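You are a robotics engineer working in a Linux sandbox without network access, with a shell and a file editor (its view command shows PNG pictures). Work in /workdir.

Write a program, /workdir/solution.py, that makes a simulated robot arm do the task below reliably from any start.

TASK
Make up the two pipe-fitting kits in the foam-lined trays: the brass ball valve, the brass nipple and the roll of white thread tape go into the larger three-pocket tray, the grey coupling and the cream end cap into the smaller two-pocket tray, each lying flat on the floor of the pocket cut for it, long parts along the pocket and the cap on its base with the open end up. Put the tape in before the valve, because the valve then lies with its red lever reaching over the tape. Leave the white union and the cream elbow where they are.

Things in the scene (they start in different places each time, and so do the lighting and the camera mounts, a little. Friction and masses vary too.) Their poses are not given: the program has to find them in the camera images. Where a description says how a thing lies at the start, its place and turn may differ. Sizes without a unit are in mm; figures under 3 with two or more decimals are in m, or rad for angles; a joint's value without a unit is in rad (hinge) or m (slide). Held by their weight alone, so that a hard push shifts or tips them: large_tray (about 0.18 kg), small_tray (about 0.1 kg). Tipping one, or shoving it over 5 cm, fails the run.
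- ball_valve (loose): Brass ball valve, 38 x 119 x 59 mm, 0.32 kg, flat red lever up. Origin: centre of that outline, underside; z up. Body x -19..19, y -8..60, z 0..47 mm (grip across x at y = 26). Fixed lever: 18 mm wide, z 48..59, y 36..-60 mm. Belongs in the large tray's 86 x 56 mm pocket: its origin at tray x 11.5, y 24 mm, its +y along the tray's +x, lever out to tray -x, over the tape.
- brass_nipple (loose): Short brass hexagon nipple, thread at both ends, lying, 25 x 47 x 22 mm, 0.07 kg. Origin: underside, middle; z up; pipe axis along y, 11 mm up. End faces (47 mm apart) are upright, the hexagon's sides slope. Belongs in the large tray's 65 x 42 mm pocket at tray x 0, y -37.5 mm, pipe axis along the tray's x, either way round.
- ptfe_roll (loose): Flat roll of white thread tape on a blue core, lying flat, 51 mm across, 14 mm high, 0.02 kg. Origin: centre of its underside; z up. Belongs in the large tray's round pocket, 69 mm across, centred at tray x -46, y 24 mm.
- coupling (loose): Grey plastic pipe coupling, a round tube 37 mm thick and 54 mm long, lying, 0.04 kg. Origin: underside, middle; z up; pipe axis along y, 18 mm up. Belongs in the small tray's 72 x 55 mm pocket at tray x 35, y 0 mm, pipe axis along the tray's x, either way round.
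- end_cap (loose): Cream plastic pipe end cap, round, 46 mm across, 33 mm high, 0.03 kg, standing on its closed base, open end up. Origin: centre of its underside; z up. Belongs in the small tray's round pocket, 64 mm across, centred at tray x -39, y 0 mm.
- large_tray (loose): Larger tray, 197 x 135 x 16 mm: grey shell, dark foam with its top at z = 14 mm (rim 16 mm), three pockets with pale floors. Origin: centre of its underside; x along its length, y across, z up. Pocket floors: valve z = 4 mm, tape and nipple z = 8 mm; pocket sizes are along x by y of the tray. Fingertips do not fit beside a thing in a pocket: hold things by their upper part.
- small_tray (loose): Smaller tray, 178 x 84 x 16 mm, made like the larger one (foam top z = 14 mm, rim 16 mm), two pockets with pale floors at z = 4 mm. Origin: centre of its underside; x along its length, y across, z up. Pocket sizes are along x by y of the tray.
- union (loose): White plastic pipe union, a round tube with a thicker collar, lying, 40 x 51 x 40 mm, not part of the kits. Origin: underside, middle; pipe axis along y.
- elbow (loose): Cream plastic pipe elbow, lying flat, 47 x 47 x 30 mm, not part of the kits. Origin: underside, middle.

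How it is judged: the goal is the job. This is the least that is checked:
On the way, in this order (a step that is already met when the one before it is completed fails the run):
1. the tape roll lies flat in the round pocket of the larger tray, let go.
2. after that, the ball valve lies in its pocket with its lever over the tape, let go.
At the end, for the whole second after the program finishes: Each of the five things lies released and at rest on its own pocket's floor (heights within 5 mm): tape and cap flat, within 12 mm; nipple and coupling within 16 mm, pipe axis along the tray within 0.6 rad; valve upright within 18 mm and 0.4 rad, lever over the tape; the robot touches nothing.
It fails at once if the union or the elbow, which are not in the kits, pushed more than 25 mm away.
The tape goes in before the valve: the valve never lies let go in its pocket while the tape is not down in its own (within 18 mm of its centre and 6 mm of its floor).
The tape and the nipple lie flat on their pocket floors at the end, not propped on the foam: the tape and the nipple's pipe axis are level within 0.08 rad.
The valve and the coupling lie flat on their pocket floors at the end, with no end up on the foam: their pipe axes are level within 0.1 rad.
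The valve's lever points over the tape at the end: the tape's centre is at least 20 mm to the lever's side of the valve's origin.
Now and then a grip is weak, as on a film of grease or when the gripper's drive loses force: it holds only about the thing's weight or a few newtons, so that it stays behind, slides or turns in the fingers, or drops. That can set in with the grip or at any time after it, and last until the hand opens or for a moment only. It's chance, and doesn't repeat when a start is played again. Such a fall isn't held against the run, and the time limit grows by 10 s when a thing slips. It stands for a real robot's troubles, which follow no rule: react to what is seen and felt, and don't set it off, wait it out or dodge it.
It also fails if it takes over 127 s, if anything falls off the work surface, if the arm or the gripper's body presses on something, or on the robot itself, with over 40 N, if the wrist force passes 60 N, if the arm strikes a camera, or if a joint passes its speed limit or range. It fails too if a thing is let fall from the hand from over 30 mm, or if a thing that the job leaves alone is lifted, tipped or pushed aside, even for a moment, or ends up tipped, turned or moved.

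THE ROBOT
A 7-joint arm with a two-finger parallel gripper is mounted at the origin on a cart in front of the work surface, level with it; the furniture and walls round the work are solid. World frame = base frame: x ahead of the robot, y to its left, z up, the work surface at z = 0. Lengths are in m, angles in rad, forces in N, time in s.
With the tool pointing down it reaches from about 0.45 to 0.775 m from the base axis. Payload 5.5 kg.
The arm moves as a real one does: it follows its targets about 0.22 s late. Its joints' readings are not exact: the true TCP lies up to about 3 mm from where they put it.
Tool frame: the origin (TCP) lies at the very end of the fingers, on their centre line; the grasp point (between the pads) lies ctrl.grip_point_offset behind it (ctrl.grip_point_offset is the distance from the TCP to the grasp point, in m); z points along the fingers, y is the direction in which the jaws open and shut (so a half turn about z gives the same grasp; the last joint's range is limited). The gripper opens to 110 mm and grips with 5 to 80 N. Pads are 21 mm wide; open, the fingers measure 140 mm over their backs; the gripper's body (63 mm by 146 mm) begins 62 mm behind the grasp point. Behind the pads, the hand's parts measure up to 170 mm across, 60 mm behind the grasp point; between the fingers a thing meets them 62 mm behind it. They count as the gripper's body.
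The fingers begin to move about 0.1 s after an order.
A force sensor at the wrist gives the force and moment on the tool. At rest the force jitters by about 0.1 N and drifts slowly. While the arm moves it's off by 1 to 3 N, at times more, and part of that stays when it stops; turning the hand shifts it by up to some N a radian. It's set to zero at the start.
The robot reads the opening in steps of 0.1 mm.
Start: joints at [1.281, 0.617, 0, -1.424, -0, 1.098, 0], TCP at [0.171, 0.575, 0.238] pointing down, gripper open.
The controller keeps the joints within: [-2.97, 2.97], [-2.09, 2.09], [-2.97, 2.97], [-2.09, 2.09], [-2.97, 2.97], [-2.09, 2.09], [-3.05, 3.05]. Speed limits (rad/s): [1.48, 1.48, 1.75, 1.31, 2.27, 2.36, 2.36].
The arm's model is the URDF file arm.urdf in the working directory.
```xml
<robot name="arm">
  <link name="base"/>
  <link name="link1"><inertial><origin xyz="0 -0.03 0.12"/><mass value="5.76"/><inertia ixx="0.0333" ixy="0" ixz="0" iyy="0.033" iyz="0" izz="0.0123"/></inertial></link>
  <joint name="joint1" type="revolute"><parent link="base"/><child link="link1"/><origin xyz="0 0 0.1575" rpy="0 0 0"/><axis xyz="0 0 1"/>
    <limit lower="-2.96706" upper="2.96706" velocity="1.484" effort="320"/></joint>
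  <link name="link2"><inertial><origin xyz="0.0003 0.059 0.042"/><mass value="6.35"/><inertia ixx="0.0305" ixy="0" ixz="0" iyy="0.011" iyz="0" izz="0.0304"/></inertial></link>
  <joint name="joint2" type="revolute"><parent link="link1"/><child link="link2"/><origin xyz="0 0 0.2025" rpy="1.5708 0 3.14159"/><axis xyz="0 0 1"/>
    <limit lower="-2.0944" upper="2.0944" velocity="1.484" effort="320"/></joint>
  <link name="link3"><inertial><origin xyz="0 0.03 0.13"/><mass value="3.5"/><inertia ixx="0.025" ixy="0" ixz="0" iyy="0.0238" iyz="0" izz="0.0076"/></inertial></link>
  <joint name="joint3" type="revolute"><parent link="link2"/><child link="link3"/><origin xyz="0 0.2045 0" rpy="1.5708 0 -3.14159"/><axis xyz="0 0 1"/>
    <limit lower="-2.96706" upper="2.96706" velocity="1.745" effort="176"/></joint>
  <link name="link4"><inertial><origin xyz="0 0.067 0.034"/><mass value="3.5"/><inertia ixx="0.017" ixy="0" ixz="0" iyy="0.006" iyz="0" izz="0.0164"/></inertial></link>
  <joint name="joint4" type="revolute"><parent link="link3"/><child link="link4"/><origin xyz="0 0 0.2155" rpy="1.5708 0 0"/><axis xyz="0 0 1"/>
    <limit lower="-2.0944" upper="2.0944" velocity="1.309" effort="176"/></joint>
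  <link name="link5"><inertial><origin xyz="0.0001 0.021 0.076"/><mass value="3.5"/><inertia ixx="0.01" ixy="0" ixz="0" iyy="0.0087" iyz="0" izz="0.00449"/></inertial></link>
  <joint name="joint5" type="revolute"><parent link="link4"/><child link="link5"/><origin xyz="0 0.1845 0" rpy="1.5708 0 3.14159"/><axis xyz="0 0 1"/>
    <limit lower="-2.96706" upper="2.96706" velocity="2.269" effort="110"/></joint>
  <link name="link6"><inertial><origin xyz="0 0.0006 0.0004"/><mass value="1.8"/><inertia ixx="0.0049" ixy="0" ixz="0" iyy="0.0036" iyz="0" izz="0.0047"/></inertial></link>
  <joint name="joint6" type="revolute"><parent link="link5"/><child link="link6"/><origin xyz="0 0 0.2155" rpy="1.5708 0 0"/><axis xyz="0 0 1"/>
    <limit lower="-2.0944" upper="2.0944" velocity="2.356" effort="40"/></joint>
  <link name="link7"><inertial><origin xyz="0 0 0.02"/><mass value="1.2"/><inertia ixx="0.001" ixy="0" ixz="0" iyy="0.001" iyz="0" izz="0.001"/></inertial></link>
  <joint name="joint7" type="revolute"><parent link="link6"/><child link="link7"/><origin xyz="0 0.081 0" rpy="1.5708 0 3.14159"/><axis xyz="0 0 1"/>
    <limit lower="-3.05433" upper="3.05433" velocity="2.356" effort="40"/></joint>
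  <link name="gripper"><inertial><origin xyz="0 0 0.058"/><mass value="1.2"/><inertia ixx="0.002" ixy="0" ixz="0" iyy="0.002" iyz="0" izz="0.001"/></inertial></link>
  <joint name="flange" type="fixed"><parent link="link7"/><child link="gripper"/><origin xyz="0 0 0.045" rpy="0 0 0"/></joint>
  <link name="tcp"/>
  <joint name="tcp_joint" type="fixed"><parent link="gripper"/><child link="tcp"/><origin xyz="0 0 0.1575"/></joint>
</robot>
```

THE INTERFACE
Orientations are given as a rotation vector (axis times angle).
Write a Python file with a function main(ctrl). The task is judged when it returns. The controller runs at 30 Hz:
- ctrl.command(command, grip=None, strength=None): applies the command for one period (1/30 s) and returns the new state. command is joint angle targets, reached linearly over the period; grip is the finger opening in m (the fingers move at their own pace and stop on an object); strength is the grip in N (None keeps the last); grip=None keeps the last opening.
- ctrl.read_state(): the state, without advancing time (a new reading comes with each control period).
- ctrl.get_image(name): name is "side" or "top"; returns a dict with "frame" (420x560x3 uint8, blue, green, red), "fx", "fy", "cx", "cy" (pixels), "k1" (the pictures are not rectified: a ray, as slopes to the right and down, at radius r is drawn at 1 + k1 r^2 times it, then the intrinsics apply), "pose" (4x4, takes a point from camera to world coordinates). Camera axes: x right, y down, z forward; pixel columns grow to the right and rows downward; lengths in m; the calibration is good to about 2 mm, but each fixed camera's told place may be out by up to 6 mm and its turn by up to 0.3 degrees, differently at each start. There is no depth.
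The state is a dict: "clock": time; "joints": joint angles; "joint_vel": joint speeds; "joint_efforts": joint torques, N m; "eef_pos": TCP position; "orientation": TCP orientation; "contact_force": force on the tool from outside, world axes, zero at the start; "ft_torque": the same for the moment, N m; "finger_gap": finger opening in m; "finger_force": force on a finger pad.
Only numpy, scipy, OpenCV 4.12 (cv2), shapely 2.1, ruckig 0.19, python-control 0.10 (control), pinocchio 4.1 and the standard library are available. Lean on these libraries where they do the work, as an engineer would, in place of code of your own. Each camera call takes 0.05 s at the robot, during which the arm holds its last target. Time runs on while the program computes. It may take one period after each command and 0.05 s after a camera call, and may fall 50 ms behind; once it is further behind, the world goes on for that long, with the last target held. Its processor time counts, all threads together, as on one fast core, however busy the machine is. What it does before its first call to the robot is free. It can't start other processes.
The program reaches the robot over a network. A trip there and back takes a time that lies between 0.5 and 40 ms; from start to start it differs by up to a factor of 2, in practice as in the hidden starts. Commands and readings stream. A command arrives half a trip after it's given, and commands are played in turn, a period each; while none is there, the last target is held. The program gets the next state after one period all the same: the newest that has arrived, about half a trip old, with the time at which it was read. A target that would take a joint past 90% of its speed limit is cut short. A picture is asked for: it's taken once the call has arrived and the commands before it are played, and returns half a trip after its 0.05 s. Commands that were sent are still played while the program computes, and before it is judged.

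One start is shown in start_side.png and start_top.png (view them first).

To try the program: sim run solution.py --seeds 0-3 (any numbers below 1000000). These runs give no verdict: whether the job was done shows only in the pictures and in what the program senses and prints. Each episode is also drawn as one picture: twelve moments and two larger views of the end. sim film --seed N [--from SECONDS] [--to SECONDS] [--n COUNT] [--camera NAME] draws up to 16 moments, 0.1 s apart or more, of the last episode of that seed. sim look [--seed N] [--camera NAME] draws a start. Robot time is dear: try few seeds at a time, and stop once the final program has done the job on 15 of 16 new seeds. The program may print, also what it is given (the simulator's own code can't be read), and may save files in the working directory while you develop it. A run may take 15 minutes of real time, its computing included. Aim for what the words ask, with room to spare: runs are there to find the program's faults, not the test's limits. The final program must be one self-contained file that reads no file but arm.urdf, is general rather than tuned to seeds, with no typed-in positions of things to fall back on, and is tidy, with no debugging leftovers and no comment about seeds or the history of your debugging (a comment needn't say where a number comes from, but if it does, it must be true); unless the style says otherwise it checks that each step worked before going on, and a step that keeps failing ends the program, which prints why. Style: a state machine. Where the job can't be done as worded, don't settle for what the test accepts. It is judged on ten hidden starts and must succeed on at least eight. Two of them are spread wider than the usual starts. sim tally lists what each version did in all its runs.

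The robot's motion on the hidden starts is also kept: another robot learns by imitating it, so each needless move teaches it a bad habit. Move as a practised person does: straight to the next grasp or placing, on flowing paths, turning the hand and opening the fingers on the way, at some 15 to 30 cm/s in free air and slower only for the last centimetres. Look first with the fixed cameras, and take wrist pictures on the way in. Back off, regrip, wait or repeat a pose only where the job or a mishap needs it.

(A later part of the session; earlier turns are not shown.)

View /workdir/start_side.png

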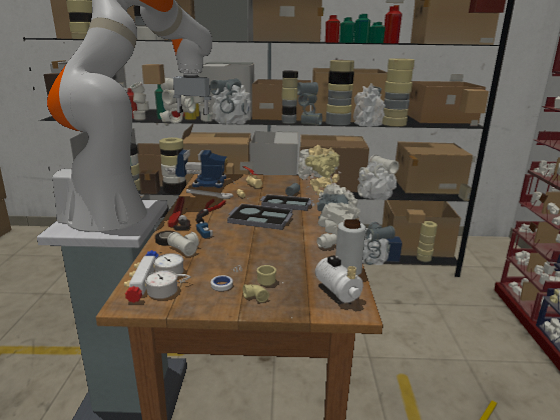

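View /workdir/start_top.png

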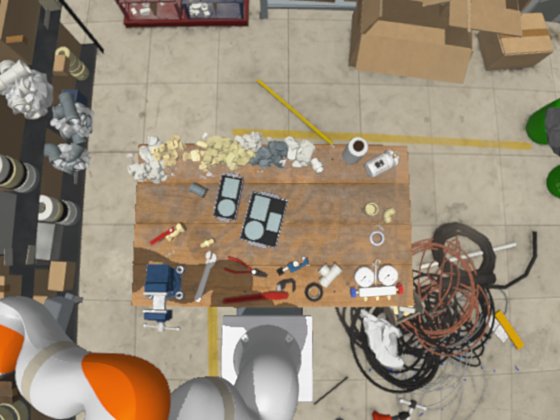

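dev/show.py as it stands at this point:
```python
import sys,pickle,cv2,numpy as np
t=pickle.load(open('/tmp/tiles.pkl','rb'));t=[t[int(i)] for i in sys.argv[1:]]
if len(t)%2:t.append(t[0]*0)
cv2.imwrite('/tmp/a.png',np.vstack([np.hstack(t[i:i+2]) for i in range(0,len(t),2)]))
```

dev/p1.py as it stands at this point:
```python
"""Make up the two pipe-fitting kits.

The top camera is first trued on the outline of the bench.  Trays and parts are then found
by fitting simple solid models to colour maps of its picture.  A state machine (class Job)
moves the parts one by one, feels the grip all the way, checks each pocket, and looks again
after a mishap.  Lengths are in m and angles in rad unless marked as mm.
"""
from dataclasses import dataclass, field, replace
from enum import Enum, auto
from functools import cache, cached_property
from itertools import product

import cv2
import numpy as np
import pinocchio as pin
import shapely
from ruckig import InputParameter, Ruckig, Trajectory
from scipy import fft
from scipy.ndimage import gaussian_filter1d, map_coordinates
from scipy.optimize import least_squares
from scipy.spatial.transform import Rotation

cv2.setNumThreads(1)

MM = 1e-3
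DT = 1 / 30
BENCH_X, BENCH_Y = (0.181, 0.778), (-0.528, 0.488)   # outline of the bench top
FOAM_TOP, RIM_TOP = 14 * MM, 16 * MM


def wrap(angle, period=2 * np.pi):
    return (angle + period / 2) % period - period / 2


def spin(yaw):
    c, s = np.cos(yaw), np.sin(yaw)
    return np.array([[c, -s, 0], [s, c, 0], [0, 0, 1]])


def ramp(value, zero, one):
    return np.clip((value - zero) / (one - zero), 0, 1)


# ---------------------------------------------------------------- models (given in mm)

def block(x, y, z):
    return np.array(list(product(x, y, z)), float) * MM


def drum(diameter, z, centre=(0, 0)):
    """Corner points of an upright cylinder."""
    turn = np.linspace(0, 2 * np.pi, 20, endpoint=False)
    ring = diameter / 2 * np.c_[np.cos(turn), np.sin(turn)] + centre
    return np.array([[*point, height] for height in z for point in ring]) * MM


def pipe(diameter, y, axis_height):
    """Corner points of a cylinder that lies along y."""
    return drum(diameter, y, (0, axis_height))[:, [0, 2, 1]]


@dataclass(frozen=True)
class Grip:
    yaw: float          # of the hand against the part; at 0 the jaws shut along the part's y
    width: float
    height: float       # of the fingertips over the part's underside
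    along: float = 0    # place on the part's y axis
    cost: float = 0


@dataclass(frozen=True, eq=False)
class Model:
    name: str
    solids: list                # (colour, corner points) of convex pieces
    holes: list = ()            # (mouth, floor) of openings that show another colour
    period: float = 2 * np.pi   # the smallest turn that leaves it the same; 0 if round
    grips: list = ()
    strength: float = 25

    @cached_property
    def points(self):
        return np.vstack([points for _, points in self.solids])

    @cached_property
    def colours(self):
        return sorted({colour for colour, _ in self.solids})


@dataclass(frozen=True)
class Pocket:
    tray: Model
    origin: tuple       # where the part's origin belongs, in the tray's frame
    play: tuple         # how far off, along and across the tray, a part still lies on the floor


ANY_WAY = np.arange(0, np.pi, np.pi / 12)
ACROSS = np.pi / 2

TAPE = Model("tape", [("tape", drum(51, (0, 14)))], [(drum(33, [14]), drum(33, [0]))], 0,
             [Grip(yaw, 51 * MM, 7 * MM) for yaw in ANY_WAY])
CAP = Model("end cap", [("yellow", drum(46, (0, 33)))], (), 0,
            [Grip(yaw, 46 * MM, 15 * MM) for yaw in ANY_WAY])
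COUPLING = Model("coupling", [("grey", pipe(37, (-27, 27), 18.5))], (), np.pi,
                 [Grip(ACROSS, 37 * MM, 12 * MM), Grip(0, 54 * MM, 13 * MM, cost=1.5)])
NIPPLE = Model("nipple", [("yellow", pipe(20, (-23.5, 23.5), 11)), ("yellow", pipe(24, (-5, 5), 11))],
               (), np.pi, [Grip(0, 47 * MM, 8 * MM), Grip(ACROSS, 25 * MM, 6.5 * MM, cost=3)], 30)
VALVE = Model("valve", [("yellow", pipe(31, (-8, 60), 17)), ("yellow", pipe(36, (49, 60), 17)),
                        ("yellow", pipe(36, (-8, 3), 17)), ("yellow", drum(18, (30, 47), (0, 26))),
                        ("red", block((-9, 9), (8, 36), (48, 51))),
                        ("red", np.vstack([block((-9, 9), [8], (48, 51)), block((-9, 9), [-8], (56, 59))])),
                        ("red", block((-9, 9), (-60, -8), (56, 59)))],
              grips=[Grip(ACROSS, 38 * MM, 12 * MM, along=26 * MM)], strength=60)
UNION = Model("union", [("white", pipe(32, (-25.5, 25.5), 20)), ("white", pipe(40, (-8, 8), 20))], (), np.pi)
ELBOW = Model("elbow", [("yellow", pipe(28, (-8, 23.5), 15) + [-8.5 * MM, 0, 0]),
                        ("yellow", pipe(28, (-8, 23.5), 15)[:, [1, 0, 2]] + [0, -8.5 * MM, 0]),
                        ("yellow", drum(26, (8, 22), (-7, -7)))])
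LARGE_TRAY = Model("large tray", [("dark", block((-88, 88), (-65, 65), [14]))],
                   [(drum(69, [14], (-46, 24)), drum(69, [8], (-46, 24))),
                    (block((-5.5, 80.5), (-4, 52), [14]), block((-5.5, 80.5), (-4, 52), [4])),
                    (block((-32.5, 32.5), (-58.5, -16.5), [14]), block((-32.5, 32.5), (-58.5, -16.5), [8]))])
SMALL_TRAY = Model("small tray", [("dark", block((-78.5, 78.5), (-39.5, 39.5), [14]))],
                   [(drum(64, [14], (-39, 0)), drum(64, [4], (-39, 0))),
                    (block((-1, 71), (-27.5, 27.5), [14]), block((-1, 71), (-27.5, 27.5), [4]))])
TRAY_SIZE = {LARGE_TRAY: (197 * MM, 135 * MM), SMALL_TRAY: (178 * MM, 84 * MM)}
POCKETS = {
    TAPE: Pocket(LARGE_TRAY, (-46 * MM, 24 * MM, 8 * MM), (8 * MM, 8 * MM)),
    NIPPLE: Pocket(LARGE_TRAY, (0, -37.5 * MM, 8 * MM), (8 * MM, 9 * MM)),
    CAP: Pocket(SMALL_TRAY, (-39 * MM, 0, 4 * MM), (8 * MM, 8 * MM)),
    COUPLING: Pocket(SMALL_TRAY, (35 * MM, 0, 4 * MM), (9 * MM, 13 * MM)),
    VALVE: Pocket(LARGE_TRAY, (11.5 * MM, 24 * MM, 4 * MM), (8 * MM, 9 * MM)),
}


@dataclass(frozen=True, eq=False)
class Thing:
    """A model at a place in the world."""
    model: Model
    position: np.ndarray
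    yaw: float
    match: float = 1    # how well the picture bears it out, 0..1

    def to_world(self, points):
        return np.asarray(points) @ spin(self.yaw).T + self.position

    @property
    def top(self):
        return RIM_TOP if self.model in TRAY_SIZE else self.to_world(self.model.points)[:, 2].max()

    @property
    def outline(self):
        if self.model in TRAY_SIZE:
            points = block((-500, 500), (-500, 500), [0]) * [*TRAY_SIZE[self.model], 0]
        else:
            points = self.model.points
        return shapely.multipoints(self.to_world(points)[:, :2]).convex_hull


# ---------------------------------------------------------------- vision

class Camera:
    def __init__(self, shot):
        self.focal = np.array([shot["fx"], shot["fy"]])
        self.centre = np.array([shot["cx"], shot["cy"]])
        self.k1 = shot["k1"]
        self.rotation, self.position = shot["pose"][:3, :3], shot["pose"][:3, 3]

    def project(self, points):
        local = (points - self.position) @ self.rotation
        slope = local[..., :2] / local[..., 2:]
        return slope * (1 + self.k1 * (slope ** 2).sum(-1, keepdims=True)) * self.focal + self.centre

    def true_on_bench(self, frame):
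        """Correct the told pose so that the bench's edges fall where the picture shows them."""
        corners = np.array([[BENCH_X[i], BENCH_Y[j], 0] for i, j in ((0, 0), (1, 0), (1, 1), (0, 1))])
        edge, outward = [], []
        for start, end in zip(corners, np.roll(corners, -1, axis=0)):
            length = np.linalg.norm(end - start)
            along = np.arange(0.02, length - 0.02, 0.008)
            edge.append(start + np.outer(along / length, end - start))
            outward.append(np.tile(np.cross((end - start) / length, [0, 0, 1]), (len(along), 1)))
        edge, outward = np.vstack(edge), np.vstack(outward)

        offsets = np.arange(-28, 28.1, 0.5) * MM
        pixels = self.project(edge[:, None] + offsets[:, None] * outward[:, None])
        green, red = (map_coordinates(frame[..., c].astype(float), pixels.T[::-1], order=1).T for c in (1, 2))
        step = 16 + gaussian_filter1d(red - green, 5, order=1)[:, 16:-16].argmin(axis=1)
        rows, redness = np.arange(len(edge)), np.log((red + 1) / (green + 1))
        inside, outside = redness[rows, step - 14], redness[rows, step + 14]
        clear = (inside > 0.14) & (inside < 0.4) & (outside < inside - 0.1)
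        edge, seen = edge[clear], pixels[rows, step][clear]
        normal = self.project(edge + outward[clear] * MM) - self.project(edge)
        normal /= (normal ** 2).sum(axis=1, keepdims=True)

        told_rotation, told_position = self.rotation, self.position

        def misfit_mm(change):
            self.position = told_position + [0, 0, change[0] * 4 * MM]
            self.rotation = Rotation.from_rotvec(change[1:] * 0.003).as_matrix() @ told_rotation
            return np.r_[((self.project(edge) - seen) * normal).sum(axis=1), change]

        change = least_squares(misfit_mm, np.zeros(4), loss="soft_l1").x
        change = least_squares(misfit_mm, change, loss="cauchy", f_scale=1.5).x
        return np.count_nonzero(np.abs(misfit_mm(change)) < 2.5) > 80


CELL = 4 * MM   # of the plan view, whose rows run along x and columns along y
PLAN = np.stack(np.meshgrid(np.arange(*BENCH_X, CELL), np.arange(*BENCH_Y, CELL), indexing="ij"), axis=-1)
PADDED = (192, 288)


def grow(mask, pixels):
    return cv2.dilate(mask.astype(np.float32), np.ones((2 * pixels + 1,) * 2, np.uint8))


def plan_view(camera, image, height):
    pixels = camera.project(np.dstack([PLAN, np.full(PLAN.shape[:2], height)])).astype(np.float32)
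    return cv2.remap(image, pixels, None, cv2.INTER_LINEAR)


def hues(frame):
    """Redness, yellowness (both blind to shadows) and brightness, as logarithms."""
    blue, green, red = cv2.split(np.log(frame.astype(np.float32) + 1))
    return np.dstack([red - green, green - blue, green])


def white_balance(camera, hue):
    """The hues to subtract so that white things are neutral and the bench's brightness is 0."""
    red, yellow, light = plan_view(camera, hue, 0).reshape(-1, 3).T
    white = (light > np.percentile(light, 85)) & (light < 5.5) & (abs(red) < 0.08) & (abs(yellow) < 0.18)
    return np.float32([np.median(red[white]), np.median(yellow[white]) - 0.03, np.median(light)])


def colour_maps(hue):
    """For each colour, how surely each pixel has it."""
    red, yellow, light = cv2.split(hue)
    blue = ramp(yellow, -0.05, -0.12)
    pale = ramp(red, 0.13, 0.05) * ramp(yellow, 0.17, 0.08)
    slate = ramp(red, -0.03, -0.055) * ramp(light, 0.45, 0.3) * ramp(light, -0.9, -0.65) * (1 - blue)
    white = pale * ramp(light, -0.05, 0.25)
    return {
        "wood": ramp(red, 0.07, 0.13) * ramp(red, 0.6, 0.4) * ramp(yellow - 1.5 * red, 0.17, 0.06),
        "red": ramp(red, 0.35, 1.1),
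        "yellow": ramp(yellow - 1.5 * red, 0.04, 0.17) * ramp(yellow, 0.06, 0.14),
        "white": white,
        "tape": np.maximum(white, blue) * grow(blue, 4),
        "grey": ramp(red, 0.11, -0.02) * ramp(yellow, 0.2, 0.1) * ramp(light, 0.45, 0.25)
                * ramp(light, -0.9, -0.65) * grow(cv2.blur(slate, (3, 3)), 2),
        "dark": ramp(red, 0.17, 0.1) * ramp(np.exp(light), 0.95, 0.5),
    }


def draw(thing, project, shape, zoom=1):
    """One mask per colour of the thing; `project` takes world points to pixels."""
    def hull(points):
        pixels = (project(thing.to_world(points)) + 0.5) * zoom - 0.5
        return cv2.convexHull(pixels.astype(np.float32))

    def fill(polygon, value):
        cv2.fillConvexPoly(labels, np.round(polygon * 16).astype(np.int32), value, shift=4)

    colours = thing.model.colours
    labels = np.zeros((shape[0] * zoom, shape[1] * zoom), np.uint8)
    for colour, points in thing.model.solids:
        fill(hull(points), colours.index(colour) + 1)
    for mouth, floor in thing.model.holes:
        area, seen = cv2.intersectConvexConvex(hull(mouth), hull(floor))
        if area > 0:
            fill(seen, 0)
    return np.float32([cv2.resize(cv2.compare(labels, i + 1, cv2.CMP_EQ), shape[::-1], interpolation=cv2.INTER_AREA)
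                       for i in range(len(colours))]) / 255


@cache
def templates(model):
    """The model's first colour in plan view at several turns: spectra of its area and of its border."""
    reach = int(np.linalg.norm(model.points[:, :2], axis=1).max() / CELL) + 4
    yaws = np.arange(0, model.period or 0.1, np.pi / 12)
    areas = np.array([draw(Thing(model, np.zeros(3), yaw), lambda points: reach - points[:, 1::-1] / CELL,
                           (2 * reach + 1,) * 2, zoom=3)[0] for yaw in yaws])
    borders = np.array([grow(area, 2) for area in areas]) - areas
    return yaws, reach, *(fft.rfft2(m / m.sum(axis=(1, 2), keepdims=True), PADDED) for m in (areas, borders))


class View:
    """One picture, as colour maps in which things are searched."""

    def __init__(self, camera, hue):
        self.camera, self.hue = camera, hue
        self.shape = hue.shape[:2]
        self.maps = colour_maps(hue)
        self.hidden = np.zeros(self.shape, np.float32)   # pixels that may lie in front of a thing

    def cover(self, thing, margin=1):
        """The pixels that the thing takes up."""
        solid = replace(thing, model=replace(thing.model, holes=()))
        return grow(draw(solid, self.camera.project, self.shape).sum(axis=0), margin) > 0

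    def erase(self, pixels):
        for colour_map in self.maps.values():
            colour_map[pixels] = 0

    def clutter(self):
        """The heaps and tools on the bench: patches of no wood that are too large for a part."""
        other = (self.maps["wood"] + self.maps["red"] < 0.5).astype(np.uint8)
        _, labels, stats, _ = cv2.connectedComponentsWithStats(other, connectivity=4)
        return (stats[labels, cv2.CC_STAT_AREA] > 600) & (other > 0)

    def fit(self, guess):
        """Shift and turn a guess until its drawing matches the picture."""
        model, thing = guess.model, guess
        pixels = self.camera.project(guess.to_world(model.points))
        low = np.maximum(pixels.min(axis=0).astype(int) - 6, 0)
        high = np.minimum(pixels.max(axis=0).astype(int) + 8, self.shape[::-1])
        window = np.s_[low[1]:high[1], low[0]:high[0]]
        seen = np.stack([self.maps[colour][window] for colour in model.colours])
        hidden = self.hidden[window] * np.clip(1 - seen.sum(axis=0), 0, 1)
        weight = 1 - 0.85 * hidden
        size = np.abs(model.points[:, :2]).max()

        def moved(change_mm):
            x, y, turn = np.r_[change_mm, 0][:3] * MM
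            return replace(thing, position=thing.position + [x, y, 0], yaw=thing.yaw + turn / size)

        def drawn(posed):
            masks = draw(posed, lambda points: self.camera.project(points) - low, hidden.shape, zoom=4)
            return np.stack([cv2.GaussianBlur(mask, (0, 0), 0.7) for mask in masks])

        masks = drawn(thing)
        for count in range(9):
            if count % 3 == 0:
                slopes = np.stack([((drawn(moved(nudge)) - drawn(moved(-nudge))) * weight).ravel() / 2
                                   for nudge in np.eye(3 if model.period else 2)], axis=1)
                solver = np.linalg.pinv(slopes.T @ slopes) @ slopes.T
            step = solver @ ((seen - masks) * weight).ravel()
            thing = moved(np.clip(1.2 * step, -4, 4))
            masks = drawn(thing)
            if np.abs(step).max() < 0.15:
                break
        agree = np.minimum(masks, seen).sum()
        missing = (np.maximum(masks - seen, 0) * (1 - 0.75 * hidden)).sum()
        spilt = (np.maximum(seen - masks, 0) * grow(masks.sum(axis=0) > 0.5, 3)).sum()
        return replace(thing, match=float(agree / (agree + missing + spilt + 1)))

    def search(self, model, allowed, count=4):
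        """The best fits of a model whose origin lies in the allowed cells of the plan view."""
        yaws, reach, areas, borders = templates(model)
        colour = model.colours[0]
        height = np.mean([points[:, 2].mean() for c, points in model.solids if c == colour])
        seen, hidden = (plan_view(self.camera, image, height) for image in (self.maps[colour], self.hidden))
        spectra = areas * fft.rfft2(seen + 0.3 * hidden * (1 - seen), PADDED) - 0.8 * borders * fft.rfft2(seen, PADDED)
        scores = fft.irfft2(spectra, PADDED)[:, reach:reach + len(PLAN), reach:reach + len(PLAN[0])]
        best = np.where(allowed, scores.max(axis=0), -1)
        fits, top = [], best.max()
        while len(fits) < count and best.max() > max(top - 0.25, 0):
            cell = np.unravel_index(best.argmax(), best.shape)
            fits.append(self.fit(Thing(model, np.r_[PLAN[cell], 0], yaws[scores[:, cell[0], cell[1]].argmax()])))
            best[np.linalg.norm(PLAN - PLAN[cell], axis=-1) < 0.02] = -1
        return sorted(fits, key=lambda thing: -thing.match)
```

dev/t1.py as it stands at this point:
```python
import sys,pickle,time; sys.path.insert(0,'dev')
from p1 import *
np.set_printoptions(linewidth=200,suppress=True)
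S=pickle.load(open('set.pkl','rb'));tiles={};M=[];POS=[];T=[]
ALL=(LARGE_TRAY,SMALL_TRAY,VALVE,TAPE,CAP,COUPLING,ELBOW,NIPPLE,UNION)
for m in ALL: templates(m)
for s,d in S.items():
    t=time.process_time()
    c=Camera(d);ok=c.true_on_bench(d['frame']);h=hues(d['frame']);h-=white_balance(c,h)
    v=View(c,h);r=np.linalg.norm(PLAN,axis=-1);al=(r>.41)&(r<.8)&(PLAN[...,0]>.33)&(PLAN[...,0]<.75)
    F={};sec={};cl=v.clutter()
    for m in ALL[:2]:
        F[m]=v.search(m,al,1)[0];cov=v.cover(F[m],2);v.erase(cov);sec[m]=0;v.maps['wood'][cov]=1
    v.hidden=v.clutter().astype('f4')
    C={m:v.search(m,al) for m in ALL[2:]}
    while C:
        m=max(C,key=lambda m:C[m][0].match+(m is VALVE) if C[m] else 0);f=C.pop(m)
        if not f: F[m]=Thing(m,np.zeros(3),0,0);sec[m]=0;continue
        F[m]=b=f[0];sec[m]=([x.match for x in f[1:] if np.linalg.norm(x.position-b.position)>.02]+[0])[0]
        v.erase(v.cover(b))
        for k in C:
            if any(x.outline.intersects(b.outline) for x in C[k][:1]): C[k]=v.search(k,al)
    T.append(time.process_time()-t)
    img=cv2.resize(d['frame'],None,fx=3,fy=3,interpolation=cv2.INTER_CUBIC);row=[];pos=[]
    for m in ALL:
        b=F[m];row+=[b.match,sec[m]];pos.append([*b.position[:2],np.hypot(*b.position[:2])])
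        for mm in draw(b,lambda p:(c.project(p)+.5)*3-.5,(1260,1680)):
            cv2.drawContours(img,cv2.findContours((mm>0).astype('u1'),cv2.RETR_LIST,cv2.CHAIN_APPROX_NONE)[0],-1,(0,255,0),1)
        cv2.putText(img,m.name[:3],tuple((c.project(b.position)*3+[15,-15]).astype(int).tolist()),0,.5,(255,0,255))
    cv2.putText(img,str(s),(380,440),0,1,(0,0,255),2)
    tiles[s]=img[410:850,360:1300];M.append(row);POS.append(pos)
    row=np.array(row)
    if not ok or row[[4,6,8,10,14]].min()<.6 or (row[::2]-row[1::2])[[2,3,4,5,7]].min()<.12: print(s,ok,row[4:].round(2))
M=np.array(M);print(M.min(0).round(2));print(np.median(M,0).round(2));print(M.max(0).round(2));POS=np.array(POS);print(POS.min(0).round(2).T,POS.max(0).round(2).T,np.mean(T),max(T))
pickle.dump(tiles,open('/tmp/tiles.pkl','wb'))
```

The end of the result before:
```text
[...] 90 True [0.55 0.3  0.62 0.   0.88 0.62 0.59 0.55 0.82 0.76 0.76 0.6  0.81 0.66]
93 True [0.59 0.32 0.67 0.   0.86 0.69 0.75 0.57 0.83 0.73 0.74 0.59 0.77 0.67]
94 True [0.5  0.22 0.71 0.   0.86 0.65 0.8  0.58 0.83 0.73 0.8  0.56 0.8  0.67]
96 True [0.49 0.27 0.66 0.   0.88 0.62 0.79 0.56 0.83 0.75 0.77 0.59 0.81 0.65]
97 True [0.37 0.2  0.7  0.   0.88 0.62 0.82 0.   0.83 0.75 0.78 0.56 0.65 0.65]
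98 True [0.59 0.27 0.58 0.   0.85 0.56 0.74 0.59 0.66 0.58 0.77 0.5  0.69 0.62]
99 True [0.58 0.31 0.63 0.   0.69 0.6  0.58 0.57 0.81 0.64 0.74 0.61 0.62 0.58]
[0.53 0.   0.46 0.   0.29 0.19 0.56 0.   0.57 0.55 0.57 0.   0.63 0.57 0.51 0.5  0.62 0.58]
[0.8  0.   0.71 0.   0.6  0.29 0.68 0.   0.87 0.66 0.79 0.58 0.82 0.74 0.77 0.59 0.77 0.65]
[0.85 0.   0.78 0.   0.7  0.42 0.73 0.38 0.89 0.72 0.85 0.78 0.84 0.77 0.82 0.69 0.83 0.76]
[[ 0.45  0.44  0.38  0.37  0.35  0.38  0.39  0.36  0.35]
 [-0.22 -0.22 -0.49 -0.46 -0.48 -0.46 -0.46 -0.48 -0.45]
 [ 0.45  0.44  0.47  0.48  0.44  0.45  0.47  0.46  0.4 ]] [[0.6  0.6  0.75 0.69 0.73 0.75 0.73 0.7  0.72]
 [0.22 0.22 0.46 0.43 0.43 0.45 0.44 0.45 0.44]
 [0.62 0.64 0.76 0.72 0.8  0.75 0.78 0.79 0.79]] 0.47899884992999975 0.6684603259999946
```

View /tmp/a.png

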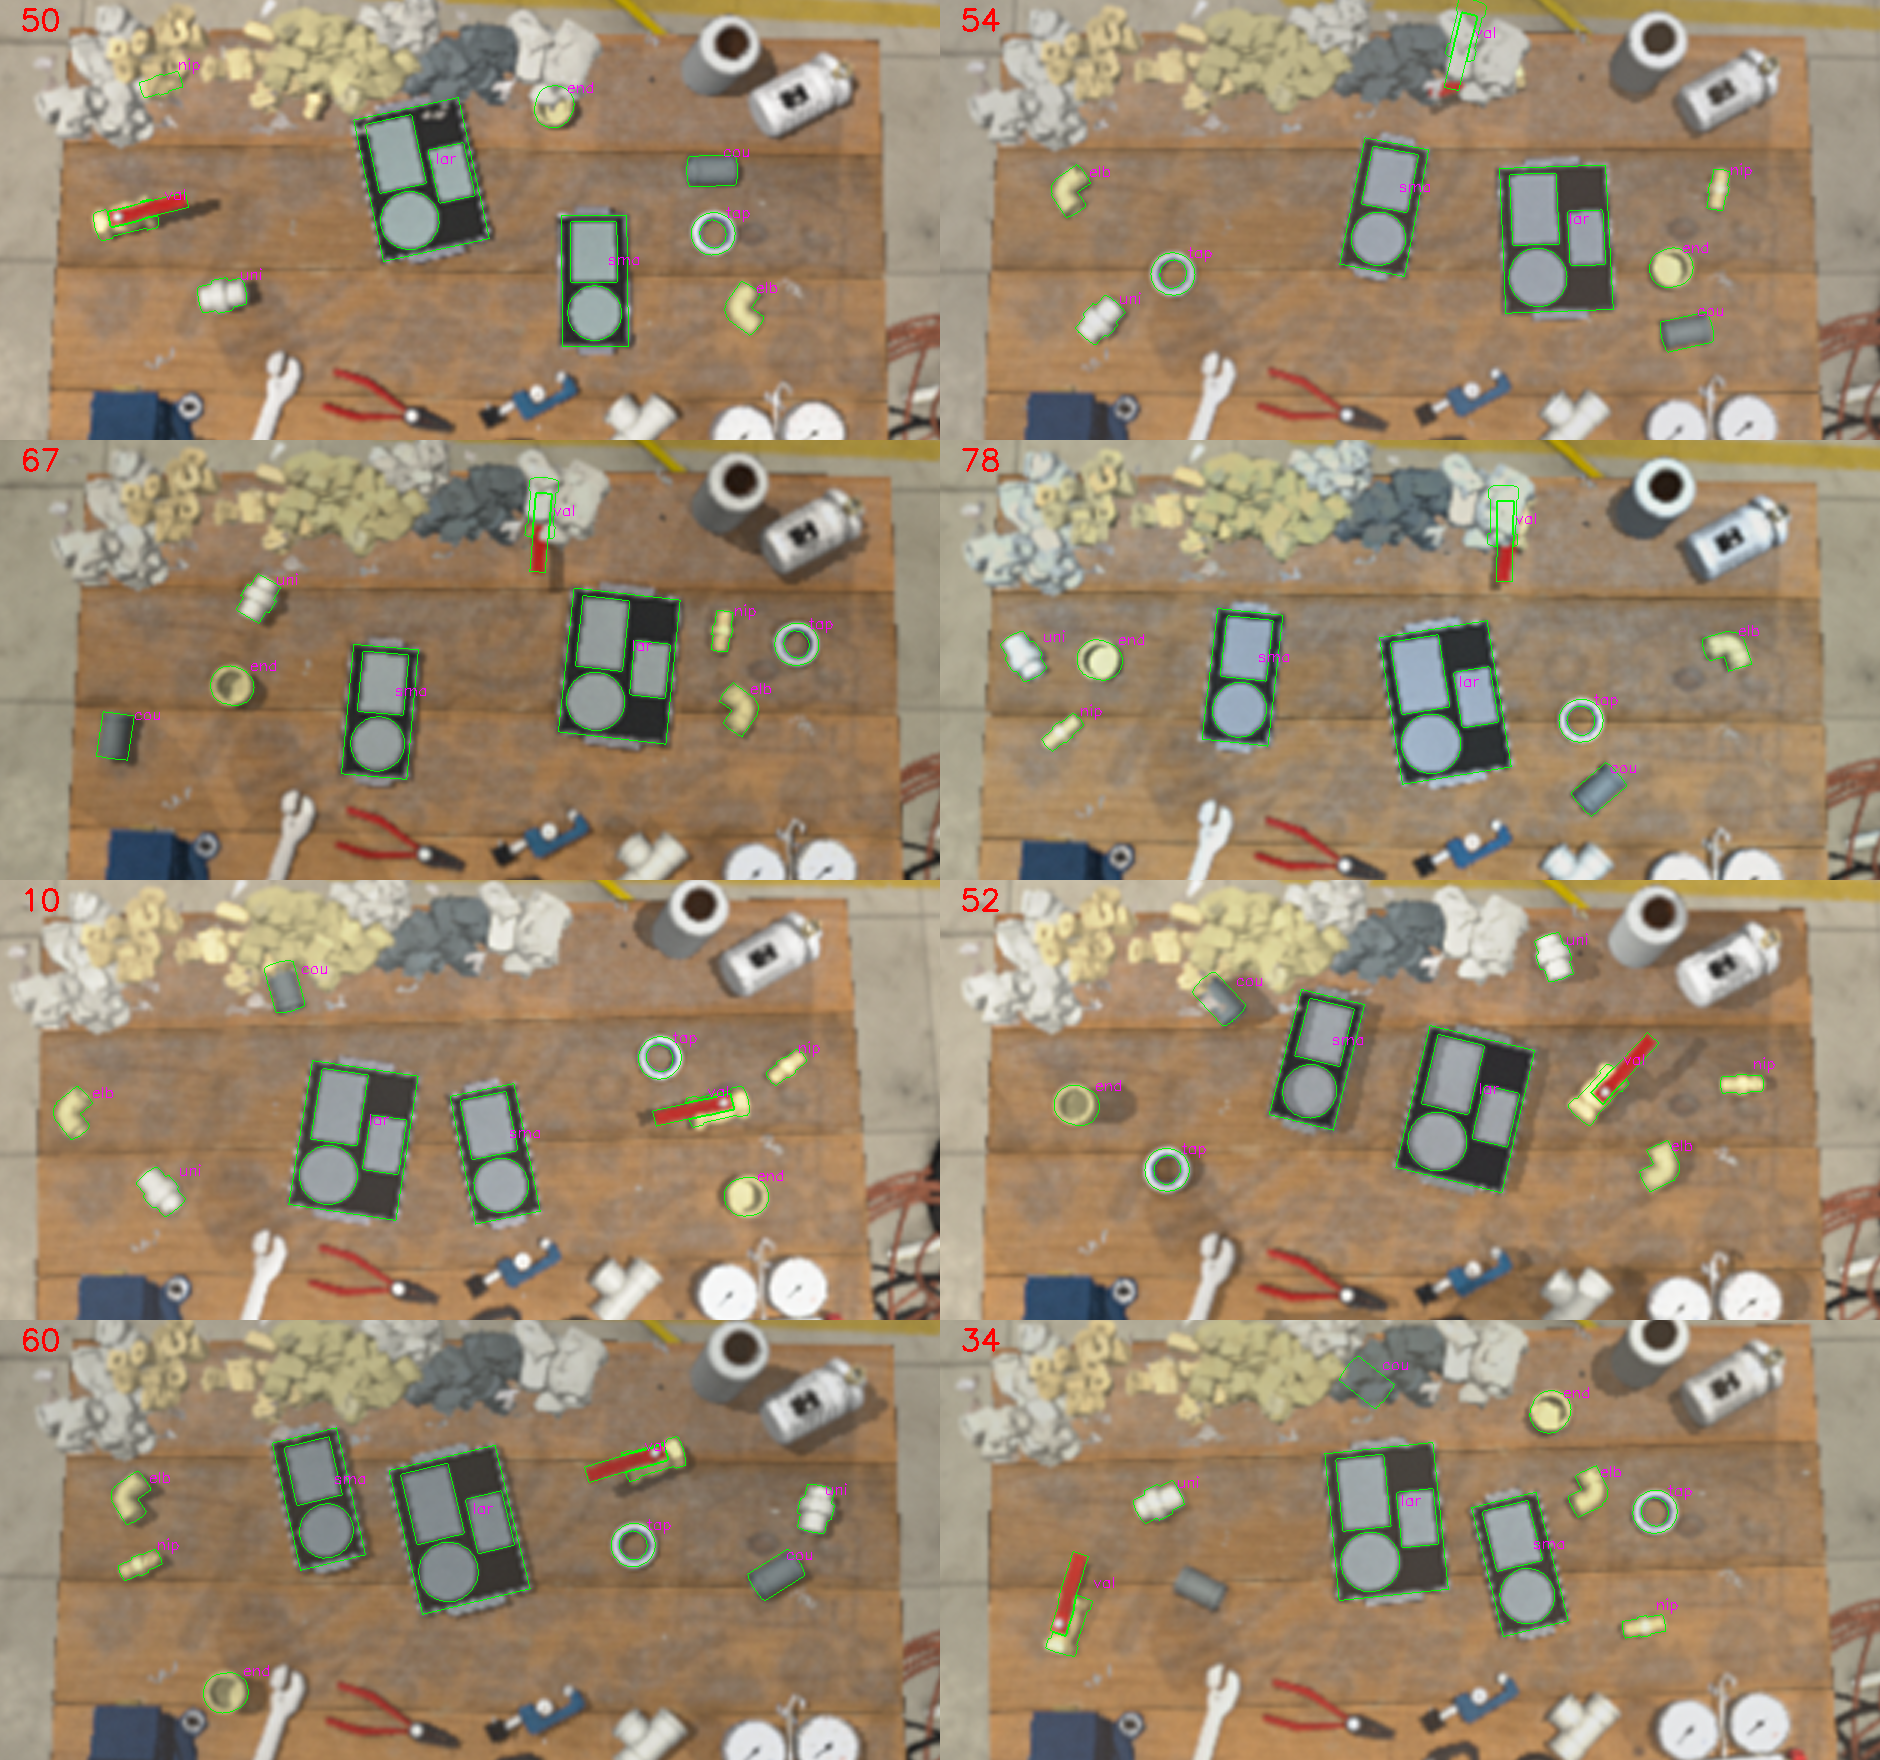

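```bash
cd /workdir; python3 - <<'E'
s=open('dev/p1.py').read()
s=s.replace("ramp(red, -0.03, -0.055)","ramp(red, -0.01, -0.03)")
s=s.replace('''        return replace(thing, match=float(agree / (agree + missing + spilt + 1)))''','''        doubt = 0.2 * (np.minimum(masks, seen) * self.hidden[window]).sum()
        return replace(thing, match=float((agree - doubt) / (agree + missing + spilt + 1)))''')
open('dev/p1.py','w').write(s)
s=open('dev/t1.py').read()
s=s.replace("row[[4,6,8,10,14]].min()<.6 or (row[::2]-row[1::2])[[2,3,4,5,7]].min()<.12: print(s,ok,row[4:].round(2))","row[[0,2,6,8,10,12,14]].min()<.6 or row[4]<.45 or (row[::2]-row[1::2])[[2,3,4,5,7]].min()<.1: print(s,ok,row.round(2))")
open('dev/t1.py','w').write(s)
E
python3 dev/t1.py;python3 dev/show.py 25 35 70 86 33 97 99 31
```

View /tmp/a.png

```text
2 True [0.8  0.   0.72 0.   0.65 0.4  0.45 0.3  0.85 0.54 0.8  0.45 0.65 0.52 0.78 0.59 0.76 0.63]
6 True [0.78 0.   0.68 0.   0.67 0.3  0.61 0.   0.86 0.72 0.79 0.48 0.83 0.73 0.67 0.59 0.76 0.66]
17 True [0.78 0.   0.69 0.   0.53 0.33 0.63 0.   0.86 0.67 0.75 0.48 0.8  0.75 0.66 0.61 0.75 0.61]
22 True [0.79 0.   0.7  0.   0.63 0.31 0.63 0.   0.86 0.46 0.77 0.45 0.53 0.47 0.71 0.53 0.76 0.64]
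25 True [0.82 0.   0.74 0.   0.58 0.28 0.7  0.   0.45 0.45 0.79 0.48 0.81 0.52 0.78 0.6  0.81 0.67]
31 True [0.78 0.   0.71 0.   0.59 0.32 0.56 0.   0.86 0.49 0.79 0.44 0.53 0.46 0.7  0.51 0.74 0.58]
32 True [0.8  0.   0.69 0.   0.69 0.27 0.7  0.   0.87 0.69 0.79 0.63 0.82 0.74 0.67 0.61 0.75 0.68]
33 True [0.82 0.   0.73 0.   0.45 0.41 0.73 0.   0.69 0.67 0.83 0.6  0.83 0.58 0.75 0.57 0.67 0.53]
34 True [0.79 0.   0.69 0.   0.6  0.29 0.69 0.   0.86 0.67 0.73 0.45 0.81 0.73 0.68 0.6  0.73 0.63]
35 True [0.76 0.   0.63 0.   0.6  0.28 0.69 0.   0.49 0.47 0.77 0.47 0.82 0.54 0.78 0.6  0.78 0.65]
36 True [0.8  0.   0.68 0.   0.58 0.32 0.72 0.   0.86 0.46 0.76 0.46 0.53 0.47 0.74 0.55 0.73 0.63]
37 True [0.79 0.   0.7  0.   0.56 0.42 0.65 0.   0.86 0.54 0.78 0.56 0.57 0.53 0.82 0.54 0.79 0.65]
43 True [0.78 0.   0.69 0.   0.68 0.33 0.72 0.   0.8  0.72 0.74 0.47 0.83 0.75 0.78 0.58 0.63 0.62]
50 True [0.76 0.   0.71 0.   0.6  0.29 0.69 0.   0.6  0.45 0.8  0.47 0.83 0.61 0.41 0.41 0.78 0.66]
52 True [0.84 0.   0.77 0.   0.63 0.31 0.71 0.   0.87 0.66 0.59 0.46 0.83 0.76 0.8  0.6  0.83 0.66]
54 True [0.79 0.   0.67 0.   0.25 0.24 0.63 0.   0.87 0.6  0.71 0.46 0.82 0.73 0.8  0.59 0.75 0.66]
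61 True [0.81 0.   0.7  0.   0.53 0.4  0.71 0.   0.86 0.49 0.8  0.62 0.5  0.46 0.71 0.63 0.77 0.66]
63 True [0.78 0.   0.68 0.   0.58 0.29 0.68 0.   0.87 0.47 0.63 0.44 0.53 0.52 0.81 0.55 0.76 0.61]
65 True [0.79 0.   0.72 0.   0.69 0.27 0.51 0.   0.88 0.65 0.81 0.6  0.81 0.75 0.81 0.58 0.81 0.68]
67 True [0.82 0.   0.72 0.   0.41 0.24 0.7  0.   0.87 0.63 0.75 0.46 0.83 0.75 0.77 0.57 0.76 0.65]
69 True [0.79 0.   0.71 0.   0.57 0.26 0.69 0.   0.87 0.71 0.77 0.47 0.84 0.74 0.61 0.58 0.8  0.66]
70 True [0.85 0.   0.78 0.   0.61 0.25 0.71 0.   0.45 0.44 0.8  0.58 0.83 0.52 0.75 0.59 0.78 0.68]
71 True [0.62 0.   0.46 0.   0.56 0.24 0.57 0.   0.88 0.61 0.77 0.45 0.81 0.72 0.65 0.61 0.76 0.65]
77 True [0.8  0.   0.73 0.   0.35 0.2  0.68 0.   0.87 0.7  0.8  0.47 0.82 0.73 0.81 0.59 0.73 0.66]
78 True [0.8  0.   0.72 0.   0.34 0.19 0.7  0.   0.86 0.67 0.81 0.62 0.82 0.73 0.73 0.59 0.77 0.69]
79 True [0.53 0.   0.73 0.   0.46 0.32 0.71 0.   0.87 0.64 0.8  0.48 0.81 0.75 0.7  0.62 0.79 0.61]
83 True [0.76 0.   0.7  0.   0.64 0.27 0.57 0.   0.85 0.61 0.79 0.46 0.83 0.73 0.78 0.6  0.76 0.65]
86 True [0.78 0.   0.7  0.   0.47 0.29 0.69 0.   0.46 0.46 0.79 0.45 0.83 0.54 0.73 0.63 0.78 0.67]
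96 True [0.77 0.   0.7  0.   0.49 0.27 0.53 0.   0.88 0.62 0.79 0.48 0.83 0.75 0.77 0.59 0.81 0.65]
97 True [0.83 0.   0.74 0.   0.35 0.19 0.7  0.   0.88 0.62 0.82 0.46 0.83 0.75 0.78 0.56 0.65 0.64]
98 True [0.76 0.   0.64 0.   0.59 0.27 0.58 0.   0.85 0.45 0.75 0.47 0.53 0.46 0.77 0.5  0.69 0.62]
99 True [0.74 0.   0.64 0.   0.58 0.31 0.5  0.   0.56 0.45 0.73 0.46 0.81 0.52 0.74 0.61 0.62 0.58]
[0.53 0.   0.46 0.   0.25 0.19 0.45 0.   0.45 0.44 0.59 0.   0.5  0.46 0.41 0.4  0.62 0.49]
[0.8  0.   0.71 0.   0.59 0.29 0.68 0.   0.87 0.65 0.79 0.48 0.82 0.73 0.77 0.59 0.77 0.65]
[0.85 0.   0.78 0.   0.7  0.42 0.73 0.3  0.89 0.72 0.85 0.63 0.84 0.76 0.82 0.63 0.83 0.76]
[[ 0.45  0.44  0.38  0.37  0.35  0.38  0.39  0.36  0.35]
 [-0.22 -0.22 -0.49 -0.46 -0.48 -0.46 -0.46 -0.48 -0.45]
 [ 0.45  0.44  0.47  0.48  0.44  0.45  0.47  0.46  0.4 ]] [[0.6  0.6  0.71 0.69 0.73 0.7  0.73 0.73 0.72]
 [0.22 0.22 0.46 0.43 0.43 0.45 0.44 0.45 0.44]
 [0.62 0.64 0.72 0.72 0.8  0.72 0.78 0.78 0.79]] 0.49493219446000053 0.9786371759999999
```

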